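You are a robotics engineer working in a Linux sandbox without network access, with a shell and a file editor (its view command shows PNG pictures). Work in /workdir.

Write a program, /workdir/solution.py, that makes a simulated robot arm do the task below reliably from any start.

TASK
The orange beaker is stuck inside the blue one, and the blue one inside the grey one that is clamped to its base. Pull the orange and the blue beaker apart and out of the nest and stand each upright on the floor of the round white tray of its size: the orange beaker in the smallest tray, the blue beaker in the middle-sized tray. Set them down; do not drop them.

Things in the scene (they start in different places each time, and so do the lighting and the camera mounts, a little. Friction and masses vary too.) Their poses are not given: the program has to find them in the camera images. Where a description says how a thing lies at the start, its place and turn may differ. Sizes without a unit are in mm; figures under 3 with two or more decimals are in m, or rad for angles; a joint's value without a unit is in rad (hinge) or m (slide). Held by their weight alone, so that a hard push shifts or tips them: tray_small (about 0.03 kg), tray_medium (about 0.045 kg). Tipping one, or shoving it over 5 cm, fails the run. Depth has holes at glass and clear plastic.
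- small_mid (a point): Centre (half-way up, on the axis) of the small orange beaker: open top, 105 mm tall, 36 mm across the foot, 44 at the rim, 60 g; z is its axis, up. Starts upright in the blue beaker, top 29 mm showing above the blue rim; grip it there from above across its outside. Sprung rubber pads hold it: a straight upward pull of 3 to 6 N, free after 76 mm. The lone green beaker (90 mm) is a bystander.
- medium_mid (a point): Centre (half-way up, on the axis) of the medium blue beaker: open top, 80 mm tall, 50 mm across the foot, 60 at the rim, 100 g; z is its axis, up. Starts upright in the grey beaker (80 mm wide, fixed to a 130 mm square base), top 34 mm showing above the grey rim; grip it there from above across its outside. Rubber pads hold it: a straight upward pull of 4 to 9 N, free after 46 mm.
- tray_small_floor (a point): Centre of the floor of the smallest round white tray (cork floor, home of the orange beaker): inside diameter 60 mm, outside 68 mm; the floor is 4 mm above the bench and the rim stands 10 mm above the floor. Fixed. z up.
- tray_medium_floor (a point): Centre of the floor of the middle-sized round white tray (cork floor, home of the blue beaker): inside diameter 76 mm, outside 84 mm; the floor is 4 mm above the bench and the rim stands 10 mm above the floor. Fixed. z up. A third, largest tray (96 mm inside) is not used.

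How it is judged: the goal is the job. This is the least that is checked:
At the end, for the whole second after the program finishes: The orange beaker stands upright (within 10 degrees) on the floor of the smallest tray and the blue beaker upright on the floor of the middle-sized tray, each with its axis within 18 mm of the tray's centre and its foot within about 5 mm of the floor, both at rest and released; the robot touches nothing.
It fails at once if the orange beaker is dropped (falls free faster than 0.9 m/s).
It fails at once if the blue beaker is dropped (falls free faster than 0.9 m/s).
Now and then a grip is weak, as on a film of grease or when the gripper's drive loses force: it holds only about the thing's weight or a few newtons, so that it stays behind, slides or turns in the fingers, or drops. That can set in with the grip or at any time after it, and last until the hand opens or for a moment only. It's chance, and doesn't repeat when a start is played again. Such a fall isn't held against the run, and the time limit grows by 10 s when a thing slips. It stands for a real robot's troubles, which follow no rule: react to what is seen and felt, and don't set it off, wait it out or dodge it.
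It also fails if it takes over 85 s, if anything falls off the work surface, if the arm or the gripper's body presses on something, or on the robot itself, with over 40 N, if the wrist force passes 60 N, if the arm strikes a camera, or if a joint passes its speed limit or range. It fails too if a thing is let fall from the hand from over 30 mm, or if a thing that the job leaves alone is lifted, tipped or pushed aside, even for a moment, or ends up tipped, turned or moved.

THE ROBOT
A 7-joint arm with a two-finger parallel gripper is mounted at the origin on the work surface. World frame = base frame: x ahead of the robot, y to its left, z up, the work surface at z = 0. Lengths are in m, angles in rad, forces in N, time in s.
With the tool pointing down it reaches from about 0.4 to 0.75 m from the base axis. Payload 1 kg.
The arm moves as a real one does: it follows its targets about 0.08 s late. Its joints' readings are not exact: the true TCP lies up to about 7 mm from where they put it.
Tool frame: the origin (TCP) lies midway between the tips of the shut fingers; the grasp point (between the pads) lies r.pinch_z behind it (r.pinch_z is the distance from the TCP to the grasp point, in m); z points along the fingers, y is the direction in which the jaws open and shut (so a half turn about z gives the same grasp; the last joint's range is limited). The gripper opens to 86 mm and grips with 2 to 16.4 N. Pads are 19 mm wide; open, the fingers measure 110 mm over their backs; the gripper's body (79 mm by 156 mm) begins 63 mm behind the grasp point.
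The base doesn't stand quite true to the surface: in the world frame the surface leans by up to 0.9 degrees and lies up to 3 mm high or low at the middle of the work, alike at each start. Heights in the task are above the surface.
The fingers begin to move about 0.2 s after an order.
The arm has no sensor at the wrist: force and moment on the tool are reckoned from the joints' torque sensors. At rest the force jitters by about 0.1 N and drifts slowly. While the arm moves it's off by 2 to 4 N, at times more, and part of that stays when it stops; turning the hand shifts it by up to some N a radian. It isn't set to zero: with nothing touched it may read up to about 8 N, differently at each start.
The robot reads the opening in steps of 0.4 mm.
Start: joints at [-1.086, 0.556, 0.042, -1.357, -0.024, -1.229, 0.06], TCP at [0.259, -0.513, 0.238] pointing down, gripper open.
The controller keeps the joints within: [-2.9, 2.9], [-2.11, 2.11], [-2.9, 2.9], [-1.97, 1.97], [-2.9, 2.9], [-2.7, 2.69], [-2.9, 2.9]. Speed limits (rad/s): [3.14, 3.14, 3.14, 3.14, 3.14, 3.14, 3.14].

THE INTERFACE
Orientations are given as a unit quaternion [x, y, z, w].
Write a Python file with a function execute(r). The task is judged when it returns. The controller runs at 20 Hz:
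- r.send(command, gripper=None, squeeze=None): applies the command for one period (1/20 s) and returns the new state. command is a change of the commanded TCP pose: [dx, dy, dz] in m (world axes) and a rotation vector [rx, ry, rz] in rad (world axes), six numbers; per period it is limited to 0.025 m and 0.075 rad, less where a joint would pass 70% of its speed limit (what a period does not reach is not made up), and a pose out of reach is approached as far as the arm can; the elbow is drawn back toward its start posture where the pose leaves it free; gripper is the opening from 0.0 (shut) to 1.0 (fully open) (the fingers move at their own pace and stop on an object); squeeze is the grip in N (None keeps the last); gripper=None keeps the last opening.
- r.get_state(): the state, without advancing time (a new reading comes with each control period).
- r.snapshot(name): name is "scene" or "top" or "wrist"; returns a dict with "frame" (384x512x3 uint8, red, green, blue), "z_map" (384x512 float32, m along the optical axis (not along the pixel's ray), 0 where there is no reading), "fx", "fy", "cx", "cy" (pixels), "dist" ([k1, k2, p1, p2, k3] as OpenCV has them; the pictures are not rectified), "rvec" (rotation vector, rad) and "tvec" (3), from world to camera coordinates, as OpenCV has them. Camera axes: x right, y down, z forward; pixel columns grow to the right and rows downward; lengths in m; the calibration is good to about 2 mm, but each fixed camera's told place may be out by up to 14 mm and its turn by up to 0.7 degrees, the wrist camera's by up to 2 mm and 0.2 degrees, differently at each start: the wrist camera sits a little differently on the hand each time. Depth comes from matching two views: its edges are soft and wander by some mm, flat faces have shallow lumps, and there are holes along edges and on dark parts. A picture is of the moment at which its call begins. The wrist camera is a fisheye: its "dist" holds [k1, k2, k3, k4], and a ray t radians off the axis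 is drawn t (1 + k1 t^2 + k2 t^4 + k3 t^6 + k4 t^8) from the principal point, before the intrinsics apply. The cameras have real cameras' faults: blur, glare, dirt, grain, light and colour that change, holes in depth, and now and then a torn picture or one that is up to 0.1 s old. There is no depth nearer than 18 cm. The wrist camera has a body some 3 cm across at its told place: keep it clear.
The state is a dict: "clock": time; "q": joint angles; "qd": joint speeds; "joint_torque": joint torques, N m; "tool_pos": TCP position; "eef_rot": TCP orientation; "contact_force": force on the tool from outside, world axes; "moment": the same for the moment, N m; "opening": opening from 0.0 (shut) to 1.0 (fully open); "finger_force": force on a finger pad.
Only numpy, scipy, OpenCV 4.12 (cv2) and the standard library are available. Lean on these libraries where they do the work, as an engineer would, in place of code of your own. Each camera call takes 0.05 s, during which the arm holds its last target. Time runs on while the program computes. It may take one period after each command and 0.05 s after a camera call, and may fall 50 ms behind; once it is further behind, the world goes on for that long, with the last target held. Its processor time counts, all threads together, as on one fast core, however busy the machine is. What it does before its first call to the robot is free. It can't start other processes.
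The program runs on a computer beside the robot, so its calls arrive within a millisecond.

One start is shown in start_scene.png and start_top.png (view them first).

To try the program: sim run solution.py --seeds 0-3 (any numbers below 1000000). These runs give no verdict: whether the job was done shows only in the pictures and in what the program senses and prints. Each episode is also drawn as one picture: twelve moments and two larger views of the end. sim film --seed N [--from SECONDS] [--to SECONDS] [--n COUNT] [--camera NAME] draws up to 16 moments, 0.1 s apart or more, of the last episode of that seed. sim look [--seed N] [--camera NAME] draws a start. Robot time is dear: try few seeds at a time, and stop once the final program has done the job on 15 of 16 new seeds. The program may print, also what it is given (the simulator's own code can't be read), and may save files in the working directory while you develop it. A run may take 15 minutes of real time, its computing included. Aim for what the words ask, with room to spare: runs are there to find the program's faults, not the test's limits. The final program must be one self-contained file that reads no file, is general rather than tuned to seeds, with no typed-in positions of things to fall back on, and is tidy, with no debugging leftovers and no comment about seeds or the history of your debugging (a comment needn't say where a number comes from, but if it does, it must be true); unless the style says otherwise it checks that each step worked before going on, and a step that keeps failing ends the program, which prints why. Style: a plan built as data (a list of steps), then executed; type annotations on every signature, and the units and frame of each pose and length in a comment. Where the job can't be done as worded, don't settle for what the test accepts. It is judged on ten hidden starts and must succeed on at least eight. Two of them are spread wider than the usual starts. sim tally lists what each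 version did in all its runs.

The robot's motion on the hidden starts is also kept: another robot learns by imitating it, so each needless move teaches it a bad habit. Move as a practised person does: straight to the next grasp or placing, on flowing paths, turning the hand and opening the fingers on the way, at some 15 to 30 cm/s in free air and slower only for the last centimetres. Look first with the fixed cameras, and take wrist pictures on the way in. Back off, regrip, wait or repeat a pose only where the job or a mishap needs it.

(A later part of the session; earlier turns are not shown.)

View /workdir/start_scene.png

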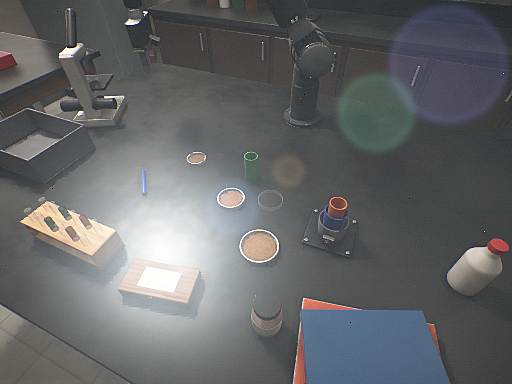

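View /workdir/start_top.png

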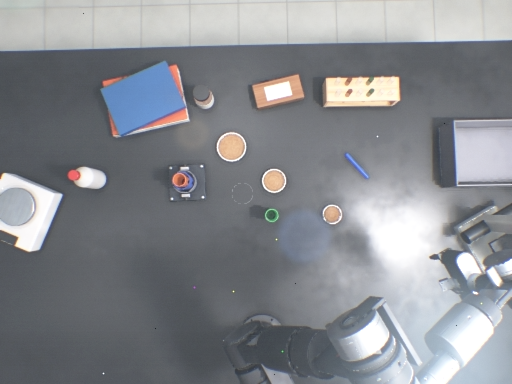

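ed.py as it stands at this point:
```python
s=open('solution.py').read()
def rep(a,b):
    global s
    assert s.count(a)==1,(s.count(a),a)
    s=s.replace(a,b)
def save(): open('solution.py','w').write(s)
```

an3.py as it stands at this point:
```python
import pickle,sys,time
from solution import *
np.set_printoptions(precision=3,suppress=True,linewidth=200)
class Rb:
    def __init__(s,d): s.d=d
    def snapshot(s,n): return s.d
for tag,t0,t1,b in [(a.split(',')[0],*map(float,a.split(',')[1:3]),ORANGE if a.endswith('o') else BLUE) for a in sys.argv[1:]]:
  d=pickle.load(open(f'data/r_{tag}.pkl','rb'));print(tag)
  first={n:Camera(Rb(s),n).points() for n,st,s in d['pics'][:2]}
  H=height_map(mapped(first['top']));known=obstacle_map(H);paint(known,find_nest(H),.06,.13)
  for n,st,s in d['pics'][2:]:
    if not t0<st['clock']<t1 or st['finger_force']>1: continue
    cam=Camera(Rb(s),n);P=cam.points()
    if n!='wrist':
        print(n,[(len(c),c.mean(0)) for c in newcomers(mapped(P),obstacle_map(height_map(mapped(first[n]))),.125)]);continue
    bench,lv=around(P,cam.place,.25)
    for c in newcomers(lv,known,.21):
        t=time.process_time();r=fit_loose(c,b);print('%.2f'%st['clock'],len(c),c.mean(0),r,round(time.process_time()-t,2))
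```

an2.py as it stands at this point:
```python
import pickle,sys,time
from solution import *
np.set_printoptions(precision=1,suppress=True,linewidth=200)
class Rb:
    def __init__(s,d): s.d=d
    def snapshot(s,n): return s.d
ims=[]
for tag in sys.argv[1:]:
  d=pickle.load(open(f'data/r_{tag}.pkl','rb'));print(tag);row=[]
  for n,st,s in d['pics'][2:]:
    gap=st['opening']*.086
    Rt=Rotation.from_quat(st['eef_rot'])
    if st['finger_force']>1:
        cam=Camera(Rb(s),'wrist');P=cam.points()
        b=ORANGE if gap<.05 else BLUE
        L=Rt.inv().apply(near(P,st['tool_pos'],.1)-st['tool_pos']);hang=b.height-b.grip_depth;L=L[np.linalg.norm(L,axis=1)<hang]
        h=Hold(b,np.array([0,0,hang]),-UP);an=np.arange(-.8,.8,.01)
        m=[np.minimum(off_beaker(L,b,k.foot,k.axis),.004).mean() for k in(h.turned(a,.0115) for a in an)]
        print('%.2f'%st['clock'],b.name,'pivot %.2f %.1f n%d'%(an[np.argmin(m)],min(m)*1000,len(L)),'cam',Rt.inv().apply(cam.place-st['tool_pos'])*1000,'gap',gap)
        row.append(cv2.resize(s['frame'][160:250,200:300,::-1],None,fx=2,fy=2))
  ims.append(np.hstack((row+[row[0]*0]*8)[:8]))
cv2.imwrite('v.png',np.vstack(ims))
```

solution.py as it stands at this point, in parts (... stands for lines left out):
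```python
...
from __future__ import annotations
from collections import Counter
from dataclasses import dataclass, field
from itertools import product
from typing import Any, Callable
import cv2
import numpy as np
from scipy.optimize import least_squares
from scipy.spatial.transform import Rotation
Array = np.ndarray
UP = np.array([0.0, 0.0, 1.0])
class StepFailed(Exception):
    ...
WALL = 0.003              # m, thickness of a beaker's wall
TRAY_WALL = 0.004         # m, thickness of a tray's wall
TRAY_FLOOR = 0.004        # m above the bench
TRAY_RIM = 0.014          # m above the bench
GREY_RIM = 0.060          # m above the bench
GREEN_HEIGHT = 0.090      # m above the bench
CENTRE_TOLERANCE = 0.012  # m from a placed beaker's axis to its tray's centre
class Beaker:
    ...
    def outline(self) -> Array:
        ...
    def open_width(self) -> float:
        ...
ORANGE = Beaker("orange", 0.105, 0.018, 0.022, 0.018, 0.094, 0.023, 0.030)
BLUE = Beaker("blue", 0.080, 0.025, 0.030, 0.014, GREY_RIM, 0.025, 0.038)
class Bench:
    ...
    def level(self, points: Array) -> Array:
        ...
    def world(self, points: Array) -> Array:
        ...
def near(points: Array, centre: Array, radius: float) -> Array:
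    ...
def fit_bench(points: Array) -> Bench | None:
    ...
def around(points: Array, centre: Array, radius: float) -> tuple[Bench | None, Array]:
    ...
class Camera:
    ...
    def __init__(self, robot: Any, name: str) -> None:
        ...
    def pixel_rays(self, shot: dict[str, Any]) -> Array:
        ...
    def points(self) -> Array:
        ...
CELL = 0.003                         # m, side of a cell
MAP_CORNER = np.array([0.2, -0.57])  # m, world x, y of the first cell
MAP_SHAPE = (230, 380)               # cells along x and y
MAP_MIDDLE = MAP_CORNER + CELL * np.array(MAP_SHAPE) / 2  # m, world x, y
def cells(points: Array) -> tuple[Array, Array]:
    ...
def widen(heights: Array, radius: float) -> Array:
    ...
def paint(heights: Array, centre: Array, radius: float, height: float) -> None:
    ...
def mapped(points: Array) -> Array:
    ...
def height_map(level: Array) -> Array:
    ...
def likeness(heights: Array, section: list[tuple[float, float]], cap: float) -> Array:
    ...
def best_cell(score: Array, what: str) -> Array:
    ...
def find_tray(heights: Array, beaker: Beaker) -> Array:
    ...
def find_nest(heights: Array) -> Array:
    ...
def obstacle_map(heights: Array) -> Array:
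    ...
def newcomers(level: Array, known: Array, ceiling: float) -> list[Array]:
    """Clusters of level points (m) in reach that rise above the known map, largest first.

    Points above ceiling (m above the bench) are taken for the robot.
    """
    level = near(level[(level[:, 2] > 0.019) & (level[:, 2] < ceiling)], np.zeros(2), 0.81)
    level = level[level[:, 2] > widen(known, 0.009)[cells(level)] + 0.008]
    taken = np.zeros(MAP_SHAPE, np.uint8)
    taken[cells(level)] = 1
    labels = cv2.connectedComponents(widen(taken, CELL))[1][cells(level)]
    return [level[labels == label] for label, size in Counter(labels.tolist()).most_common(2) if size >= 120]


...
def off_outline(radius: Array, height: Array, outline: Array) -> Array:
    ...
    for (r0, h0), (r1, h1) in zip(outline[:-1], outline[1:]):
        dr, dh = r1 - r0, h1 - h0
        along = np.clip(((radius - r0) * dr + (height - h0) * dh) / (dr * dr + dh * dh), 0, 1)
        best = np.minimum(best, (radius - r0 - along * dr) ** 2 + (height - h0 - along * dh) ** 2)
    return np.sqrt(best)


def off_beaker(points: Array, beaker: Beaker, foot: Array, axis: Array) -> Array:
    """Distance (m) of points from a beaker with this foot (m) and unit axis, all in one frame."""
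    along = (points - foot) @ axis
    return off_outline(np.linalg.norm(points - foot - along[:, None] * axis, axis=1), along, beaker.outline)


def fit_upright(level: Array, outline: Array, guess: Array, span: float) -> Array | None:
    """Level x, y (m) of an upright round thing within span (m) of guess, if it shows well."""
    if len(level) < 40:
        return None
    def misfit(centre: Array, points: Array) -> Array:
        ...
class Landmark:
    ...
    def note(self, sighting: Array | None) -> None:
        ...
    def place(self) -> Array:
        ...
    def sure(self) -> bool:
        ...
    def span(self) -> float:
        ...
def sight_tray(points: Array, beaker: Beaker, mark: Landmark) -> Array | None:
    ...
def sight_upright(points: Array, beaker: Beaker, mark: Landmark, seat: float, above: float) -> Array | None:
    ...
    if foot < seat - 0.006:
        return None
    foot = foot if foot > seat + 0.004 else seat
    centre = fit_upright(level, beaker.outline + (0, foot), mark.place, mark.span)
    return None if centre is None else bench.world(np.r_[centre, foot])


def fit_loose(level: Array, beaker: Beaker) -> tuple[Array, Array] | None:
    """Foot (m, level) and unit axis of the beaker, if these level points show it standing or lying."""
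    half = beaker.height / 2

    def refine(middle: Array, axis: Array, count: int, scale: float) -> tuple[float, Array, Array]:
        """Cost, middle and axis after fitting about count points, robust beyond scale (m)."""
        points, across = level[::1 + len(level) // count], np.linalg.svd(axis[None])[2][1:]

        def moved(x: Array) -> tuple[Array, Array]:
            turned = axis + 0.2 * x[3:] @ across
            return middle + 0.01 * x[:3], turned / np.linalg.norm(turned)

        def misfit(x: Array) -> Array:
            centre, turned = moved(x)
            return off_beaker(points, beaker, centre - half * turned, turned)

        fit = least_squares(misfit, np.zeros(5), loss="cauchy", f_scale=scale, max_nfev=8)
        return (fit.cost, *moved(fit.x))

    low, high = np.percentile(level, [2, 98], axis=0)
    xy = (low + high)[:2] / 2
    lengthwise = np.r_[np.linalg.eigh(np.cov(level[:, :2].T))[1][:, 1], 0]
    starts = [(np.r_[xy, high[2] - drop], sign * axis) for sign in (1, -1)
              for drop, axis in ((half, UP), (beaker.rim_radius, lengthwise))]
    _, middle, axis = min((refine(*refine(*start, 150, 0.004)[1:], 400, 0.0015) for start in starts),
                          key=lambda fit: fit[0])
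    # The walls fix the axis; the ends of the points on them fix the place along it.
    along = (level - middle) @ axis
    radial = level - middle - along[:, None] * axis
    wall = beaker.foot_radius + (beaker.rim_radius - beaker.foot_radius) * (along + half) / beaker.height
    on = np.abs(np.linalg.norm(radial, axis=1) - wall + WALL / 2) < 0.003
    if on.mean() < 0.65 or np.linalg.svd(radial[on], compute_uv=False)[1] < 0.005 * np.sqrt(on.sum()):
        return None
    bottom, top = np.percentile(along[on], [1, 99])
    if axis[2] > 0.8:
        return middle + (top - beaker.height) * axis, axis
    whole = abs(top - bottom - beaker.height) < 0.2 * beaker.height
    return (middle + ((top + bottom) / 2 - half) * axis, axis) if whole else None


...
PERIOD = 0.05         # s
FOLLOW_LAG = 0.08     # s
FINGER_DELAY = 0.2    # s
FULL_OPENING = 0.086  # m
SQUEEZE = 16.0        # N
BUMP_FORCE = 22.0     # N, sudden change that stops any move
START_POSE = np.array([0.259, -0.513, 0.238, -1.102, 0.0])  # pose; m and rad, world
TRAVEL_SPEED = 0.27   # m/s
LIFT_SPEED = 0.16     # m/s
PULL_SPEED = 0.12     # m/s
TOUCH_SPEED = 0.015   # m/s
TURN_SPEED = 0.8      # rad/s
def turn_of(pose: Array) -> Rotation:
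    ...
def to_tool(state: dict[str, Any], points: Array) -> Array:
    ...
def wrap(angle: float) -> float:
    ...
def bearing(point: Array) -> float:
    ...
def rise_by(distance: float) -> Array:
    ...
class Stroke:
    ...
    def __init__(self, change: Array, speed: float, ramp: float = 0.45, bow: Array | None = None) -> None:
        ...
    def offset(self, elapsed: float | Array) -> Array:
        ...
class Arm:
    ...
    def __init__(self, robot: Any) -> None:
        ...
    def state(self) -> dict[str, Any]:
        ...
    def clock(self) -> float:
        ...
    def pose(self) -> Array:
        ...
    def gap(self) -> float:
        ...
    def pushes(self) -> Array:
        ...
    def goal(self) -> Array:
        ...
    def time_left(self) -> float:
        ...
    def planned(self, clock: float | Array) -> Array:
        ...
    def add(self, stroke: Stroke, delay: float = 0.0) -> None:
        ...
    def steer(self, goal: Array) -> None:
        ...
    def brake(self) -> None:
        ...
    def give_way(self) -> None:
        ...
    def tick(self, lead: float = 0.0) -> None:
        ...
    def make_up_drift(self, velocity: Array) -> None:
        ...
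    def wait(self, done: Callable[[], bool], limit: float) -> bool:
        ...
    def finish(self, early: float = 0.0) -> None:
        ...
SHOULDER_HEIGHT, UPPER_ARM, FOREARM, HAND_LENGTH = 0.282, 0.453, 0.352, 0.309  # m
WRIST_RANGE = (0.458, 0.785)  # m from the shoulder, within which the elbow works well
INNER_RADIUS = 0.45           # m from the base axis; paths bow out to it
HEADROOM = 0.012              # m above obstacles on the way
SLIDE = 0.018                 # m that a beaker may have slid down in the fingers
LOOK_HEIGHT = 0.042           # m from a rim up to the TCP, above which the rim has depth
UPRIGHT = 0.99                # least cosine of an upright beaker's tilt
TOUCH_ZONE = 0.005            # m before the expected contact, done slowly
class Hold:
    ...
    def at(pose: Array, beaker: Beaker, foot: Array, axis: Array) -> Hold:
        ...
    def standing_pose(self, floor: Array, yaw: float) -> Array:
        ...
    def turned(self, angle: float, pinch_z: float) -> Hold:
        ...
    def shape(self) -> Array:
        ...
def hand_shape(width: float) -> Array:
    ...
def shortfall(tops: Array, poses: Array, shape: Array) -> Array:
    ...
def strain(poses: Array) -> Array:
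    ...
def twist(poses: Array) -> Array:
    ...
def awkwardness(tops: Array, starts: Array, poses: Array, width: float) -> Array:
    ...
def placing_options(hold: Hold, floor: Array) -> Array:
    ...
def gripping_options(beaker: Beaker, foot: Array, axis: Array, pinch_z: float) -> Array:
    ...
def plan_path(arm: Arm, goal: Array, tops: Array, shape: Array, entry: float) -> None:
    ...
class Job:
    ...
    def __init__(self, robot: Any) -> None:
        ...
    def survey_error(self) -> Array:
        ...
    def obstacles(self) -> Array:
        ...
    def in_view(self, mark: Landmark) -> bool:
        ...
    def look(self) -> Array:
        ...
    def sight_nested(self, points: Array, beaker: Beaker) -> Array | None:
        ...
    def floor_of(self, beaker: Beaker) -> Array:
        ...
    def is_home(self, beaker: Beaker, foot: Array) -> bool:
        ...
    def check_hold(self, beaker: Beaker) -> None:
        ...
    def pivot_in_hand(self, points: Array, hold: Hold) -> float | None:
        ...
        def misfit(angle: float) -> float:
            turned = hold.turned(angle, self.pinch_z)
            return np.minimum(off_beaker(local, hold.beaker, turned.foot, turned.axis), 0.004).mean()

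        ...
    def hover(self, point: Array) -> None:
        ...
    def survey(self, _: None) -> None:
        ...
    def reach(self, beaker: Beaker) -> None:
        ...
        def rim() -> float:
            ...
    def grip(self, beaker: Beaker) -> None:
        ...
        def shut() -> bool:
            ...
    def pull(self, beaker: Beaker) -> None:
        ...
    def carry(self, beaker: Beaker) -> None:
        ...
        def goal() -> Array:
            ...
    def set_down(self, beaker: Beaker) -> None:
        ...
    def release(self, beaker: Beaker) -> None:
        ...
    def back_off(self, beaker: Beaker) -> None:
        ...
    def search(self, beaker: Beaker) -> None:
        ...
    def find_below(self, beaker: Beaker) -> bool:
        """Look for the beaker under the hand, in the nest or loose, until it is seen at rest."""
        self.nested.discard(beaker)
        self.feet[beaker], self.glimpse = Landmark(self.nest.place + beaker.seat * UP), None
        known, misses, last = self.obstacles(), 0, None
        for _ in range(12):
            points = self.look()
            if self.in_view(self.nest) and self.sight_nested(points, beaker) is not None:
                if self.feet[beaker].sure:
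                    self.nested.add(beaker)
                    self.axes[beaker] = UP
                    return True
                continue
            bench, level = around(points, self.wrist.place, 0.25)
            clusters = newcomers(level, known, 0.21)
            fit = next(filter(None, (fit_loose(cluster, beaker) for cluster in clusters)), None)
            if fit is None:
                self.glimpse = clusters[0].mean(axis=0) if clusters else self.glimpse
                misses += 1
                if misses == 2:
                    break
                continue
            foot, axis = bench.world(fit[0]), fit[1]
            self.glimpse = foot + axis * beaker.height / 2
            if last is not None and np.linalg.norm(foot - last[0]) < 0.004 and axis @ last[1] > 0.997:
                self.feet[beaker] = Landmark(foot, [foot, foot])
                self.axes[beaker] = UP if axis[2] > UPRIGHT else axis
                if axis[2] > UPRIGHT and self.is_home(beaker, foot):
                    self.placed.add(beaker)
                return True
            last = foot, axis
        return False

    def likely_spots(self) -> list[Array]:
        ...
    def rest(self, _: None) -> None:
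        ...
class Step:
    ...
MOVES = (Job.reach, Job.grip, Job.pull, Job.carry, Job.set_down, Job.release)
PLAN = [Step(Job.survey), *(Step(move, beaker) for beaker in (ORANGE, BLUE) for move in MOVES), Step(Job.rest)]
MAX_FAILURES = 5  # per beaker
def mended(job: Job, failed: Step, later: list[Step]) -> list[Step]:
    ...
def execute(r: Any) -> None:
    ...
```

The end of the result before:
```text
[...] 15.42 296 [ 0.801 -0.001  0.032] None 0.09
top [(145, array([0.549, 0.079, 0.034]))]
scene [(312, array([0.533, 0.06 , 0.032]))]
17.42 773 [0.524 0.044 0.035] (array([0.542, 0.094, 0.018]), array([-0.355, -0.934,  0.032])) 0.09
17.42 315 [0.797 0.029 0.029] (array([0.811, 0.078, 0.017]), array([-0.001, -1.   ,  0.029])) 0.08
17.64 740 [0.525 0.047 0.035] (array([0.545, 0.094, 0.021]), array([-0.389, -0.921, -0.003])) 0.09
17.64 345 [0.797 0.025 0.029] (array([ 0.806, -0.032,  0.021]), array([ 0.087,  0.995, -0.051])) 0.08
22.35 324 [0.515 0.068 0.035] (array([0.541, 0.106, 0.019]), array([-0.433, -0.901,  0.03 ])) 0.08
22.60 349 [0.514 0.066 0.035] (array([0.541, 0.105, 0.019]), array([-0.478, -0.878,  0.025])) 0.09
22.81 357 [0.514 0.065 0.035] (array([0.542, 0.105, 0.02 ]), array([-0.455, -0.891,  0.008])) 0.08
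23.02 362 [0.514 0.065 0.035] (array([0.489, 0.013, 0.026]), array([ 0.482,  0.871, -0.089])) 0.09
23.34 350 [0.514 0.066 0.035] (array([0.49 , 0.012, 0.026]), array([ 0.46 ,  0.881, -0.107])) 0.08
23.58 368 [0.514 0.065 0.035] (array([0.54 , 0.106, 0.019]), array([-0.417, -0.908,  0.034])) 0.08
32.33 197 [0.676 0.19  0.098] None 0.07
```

```bash
cd /workdir; cat > e4.py <<'E'
import ed
from ed import rep,save
rep('''    return [level[labels == label] for label, size in Counter(labels.tolist()).most_common(2) if size >= 120]
''','''    apart = widen(known, 0.024)[cells(level)] < level[:, 2]  # the rest may be sides of known things
    return [level[labels == label] for label, size in Counter(labels[apart].tolist()).most_common(2) if size >= 100]
''')
rep('''    _, middle, axis = min((refine(*refine(*start, 150, 0.004)[1:], 400, 0.0015) for start in starts),
                          key=lambda fit: fit[0])
''','''    (cost, middle, axis), *others = sorted((refine(*refine(*start, 150, 0.004)[1:], 800, 0.0015) for start in starts),
                                           key=lambda fit: fit[0])
    if any(other[2] @ axis < 0.9 and other[0] < 1.2 * cost for other in others):
        return None  # too little shows to tell the mouth from the foot
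''')
rep("f_scale=scale, max_nfev=8)","f_scale=scale, max_nfev=14, ftol=1e-3)")
save()
E
python3 e4.py; sed 's/^    if any(other\[2\] @ axis/    print("     ",round(cost*1e3,3),[(round(o[0]\/cost,2),round(o[2]@axis,2)) for o in others])\n&/' solution.py > sol_dbg.py; sed 's/from solution/from sol_dbg/' an3.py > an3d.py; python3 an3d.py 25720_31948,6,19,o 25721_31949,7,33,o | sed 's/np.float64//g'
```

```text
25720_31948
      0.232 [((1.02), (1.0)), ((1.11), (-1.0)), ((6.24), (-0.91))]
6.77 722 [ 0.715 -0.026  0.042] None 0.07
      0.194 [((1.06), (1.0)), ((1.13), (-0.99)), ((5.38), (-0.99))]
7.15 595 [ 0.708 -0.026  0.042] None 0.08
top [(187, array([ 0.638, -0.016,  0.062]))]
scene [(418, array([ 0.641, -0.021,  0.075]))]
      0.074 [((1.92), (1.0)), ((2.37), (-1.0)), ((8.29), (-0.89))]
18.34 342 [ 0.623 -0.023  0.079] (array([ 0.63 , -0.022,  0.005]), array([-0.005,  0.008,  1.   ])) 0.06
      0.064 [((2.76), (-1.0)), ((10.01), (-0.88)), ((16.16), (0.32))]
18.65 356 [ 0.624 -0.022  0.08 ] (array([ 0.63 , -0.022,  0.005]), array([-0.003,  0.01 ,  1.   ])) 0.05
25721_31949
      0.088 [((1.34), (-0.99)), ((1.36), (-0.99)), ((5.93), (0.78))]
7.44 292 [0.549 0.079 0.038] None 0.07
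top [(145, array([0.549, 0.079, 0.034]))]
scene [(312, array([0.533, 0.06 , 0.032]))]
      0.226 [((1.1), (-1.0)), ((1.13), (-0.99)), ((7.13), (0.89))]
17.42 773 [0.524 0.044 0.035] None 0.07
      0.217 [((1.11), (-0.99)), ((1.11), (-1.0)), ((5.44), (0.99))]
17.64 740 [0.525 0.047 0.035] None 0.07
      0.095 [((1.02), (1.0)), ((1.11), (-1.0)), ((1.26), (-1.0))]
22.35 324 [0.515 0.068 0.035] None 0.07
      0.109 [((1.03), (-1.0)), ((1.04), (1.0)), ((1.04), (-1.0))]
22.60 349 [0.514 0.066 0.035] None 0.06
      0.107 [((1.0), (1.0)), ((1.08), (-0.99)), ((1.19), (-1.0))]
22.81 357 [0.514 0.065 0.035] None 0.06
      0.108 [((1.03), (1.0)), ((1.04), (-1.0)), ((1.21), (-0.99))]
23.02 362 [0.514 0.065 0.035] None 0.06
      0.117 [((1.01), (1.0)), ((1.02), (-1.0)), ((1.09), (-1.0))]
23.34 350 [0.514 0.066 0.035] None 0.06
      0.134 [((1.02), (-1.0)), ((1.06), (1.0)), ((1.12), (-1.0))]
23.58 368 [0.514 0.065 0.035] None 0.06
      0.078 [((1.01), (-1.0)), ((1.05), (-0.98)), ((1.59), (0.3))]
32.33 197 [0.676 0.19  0.098] None 0.05
```

```bash
cd /workdir; cat > e5.py <<'E'
import ed
from ed import rep,save
rep('''def off_beaker(points: Array, beaker: Beaker, foot: Array, axis: Array) -> Array:
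    """Distance (m) of points from a beaker with this foot (m) and unit axis, all in one frame."""
    along = (points - foot) @ axis
    return off_outline(np.linalg.norm(points - foot - along[:, None] * axis, axis=1), along, beaker.outline)
''','''def off_beaker(points: Array, eye: Array, beaker: Beaker, foot: Array, axis: Array) -> Array:
    """Distance (m) of points from the faces of a beaker that a camera at eye can see.

    points, eye, foot (m) and the unit axis are all in one frame.
    """
    along = (points - foot) @ axis
    radial = points - foot - along[:, None] * axis
    radius, outline = np.linalg.norm(radial, axis=1), beaker.outline
    return np.where((radial * (eye - points)).sum(axis=1) > 0,
                    off_outline(radius, along, outline[:4]), off_outline(radius, along, outline[2:]))
''')
rep('''def fit_loose(level: Array, beaker: Beaker) -> tuple[Array, Array] | None:
    """Foot (m, level) and unit axis of the beaker, if these level points show it standing or lying."""''','''def fit_loose(level: Array, eye: Array, beaker: Beaker) -> tuple[Array, Array] | None:
    """Foot (m, level) and unit axis of the beaker, if the points seen from eye (m, level) show it."""''')
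rep("off_beaker(points, beaker, centre","off_beaker(points, eye, beaker, centre")
rep("off_beaker(local, hold.beaker,","off_beaker(local, self.mounts[-1], hold.beaker,")
rep("(fit_loose(cluster, beaker) for cluster in clusters)","(fit_loose(c, bench.level(self.wrist.place), beaker) for c in clusters)")
save()
E
python3 e5.py; sed -i 's/fit_loose(c,b)/fit_loose(c,bench.level(cam.place),b)/' an3.py; sed -i 's/off_beaker(L,b,/off_beaker(L,np.array([.0706,.0139,-.1436]),b,/' an2.py; sed -i 's/def l(lv,b)/def l(lv,e,b)/; s/o5(lv,b)/o5(lv,e,b)/' trace.py
dbg(){ sed 's/^    if any(other\[2\] @ axis/    print("     ",round(cost*1e3,3),[(round(o[0]\/cost,2),round(o[2]@axis,2)) for o in others])\n&/' solution.py > sol_dbg.py; sed 's/from solution/from sol_dbg/' an3.py > an3d.py; python3 an3d.py "$@" | sed 's/np.float64//g'; }; dbg 25720_31948,6,19,o 25721_31949,7,33,o;  python3 an2.py 25547_21505 25509_17092 25538_20696
```

```text
25720_31948
      0.272 [((1.23), (-1.0)), ((10.51), (-0.04)), ((11.05), (0.1))]
6.77 722 [ 0.715 -0.026  0.042] (array([ 0.66 , -0.031,  0.032]), array([ 0.99 ,  0.098, -0.105])) 0.05
      0.257 [((1.0), (1.0)), ((1.15), (-1.0)), ((8.64), (-0.03))]
7.15 595 [ 0.708 -0.026  0.042] None 0.06
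top [(187, array([ 0.638, -0.016,  0.062]))]
scene [(418, array([ 0.641, -0.021,  0.075]))]
      0.121 [((1.03), (1.0)), ((2.35), (-1.0)), ((6.68), (-0.87))]
18.34 342 [ 0.623 -0.023  0.079] (array([ 0.63 , -0.021,  0.005]), array([-0.008,  0.   ,  1.   ])) 0.07
      0.108 [((1.02), (1.0)), ((2.74), (-1.0)), ((10.62), (-0.29))]
18.65 356 [ 0.624 -0.022  0.08 ] (array([ 0.63 , -0.022,  0.005]), array([-0.006,  0.007,  1.   ])) 0.06
25721_31949
      0.151 [((1.34), (-0.99)), ((1.34), (-0.99)), ((5.7), (-0.04))]
7.44 292 [0.549 0.079 0.038] None 0.07
top [(145, array([0.549, 0.079, 0.034]))]
scene [(312, array([0.533, 0.06 , 0.032]))]
      0.264 [((1.25), (-1.0)), ((11.76), (-0.07)), ((12.25), (0.01))]
17.42 773 [0.524 0.044 0.035] (array([0.542, 0.094, 0.018]), array([-0.356, -0.934,  0.028])) 0.04
      0.226 [((1.22), (-1.0)), ((12.71), (0.0)), ((13.18), (-0.03))]
17.64 740 [0.525 0.047 0.035] (array([0.542, 0.094, 0.018]), array([-0.356, -0.934,  0.028])) 0.04
      0.114 [((1.22), (-1.0)), ((10.79), (-0.08)), ((10.95), (-0.18))]
22.35 324 [0.515 0.068 0.035] (array([0.54 , 0.107, 0.017]), array([-0.412, -0.91 ,  0.041])) 0.05
      0.123 [((1.17), (-1.0)), ((10.86), (-0.14)), ((11.03), (-0.05))]
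22.60 349 [0.514 0.066 0.035] None 0.05
      0.134 [((1.19), (-1.0)), ((10.36), (-0.05)), ((10.43), (-0.16))]
22.81 357 [0.514 0.065 0.035] None 0.05
      0.135 [((1.18), (-1.0)), ((10.36), (-0.1)), ((10.56), (-0.17))]
23.02 362 [0.514 0.065 0.035] None 0.04
      0.144 [((1.15), (-1.0)), ((9.44), (-0.04)), ((9.56), (-0.17))]
23.34 350 [0.514 0.066 0.035] None 0.05
      0.173 [((1.15), (-1.0)), ((8.31), (-0.05)), ((8.43), (-0.16))]
23.58 368 [0.514 0.065 0.035] None 0.05
      0.141 [((1.01), (-1.0)), ((1.01), (-1.0)), ((1.05), (1.0))]
32.33 197 [0.676 0.19  0.098] None 0.07
25547_21505
3.94 orange pivot 0.00 0.8 n123 cam [  70.6   13.9 -143.6] gap 0.04378821603927987
4.94 orange pivot -0.01 0.9 n116 cam [  70.6   13.9 -143.6] gap 0.04378821603927987
5.19 orange pivot 0.00 0.9 n118 cam [  70.6   13.9 -143.6] gap 0.04378821603927987
5.59 orange pivot 0.00 0.9 n122 cam [  70.6   13.9 -143.6] gap 0.04378821603927987
11.84 blue pivot 0.09 0.7 n180 cam [  71.2   16.1 -136.9] gap 0.06029852700490997
13.09 blue pivot 0.08 0.5 n212 cam [  70.5   13.9 -143.6] gap 0.06029852700490997
13.49 blue pivot 0.07 0.7 n170 cam [  70.6   13.9 -143.6] gap 0.06029852700490997
25509_17092
5.75 orange pivot 0.01 1.1 n113 cam [  70.6   13.9 -143.6] gap 0.042352536824877246
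6.75 orange pivot 0.01 0.9 n111 cam [  70.6   13.9 -143.6] gap 0.042352536824877246
7.00 orange pivot -0.06 1.1 n84 cam [  70.5   13.9 -143.6] gap 0.042352536824877246
12.60 blue pivot 0.12 1.2 n165 cam [  70.5   13.9 -143.6] gap 0.05814500818330605
13.80 blue pivot 0.13 1.1 n126 cam [  70.6   13.9 -143.6] gap 0.05814500818330605
14.20 blue pivot 0.12 1.0 n134 cam [  70.5   13.9 -143.6] gap 0.05814500818330605
25538_20696
5.17 orange pivot 0.03 1.2 n128 cam [  70.6   14.2 -141.7] gap 0.04307037643207856
6.33 orange pivot 0.02 0.9 n140 cam [  70.6   13.9 -143.6] gap 0.04307037643207856
6.58 orange pivot 0.02 1.0 n131 cam [  70.6   13.9 -143.6] gap 0.04307037643207856
6.97 orange pivot 0.03 1.2 n130 cam [  70.6   13.9 -143.6] gap 0.04307037643207856
13.22 blue pivot 0.06 1.2 n223 cam [  70.6   13.9 -143.6] gap 0.05886284779050736
14.18 blue pivot 0.08 1.2 n205 cam [  70.5   13.9 -143.6] gap 0.05886284779050736
14.43 blue pivot 0.07 1.1 n232 cam [  70.6   13.9 -143.6] gap 0.05886284779050736
```

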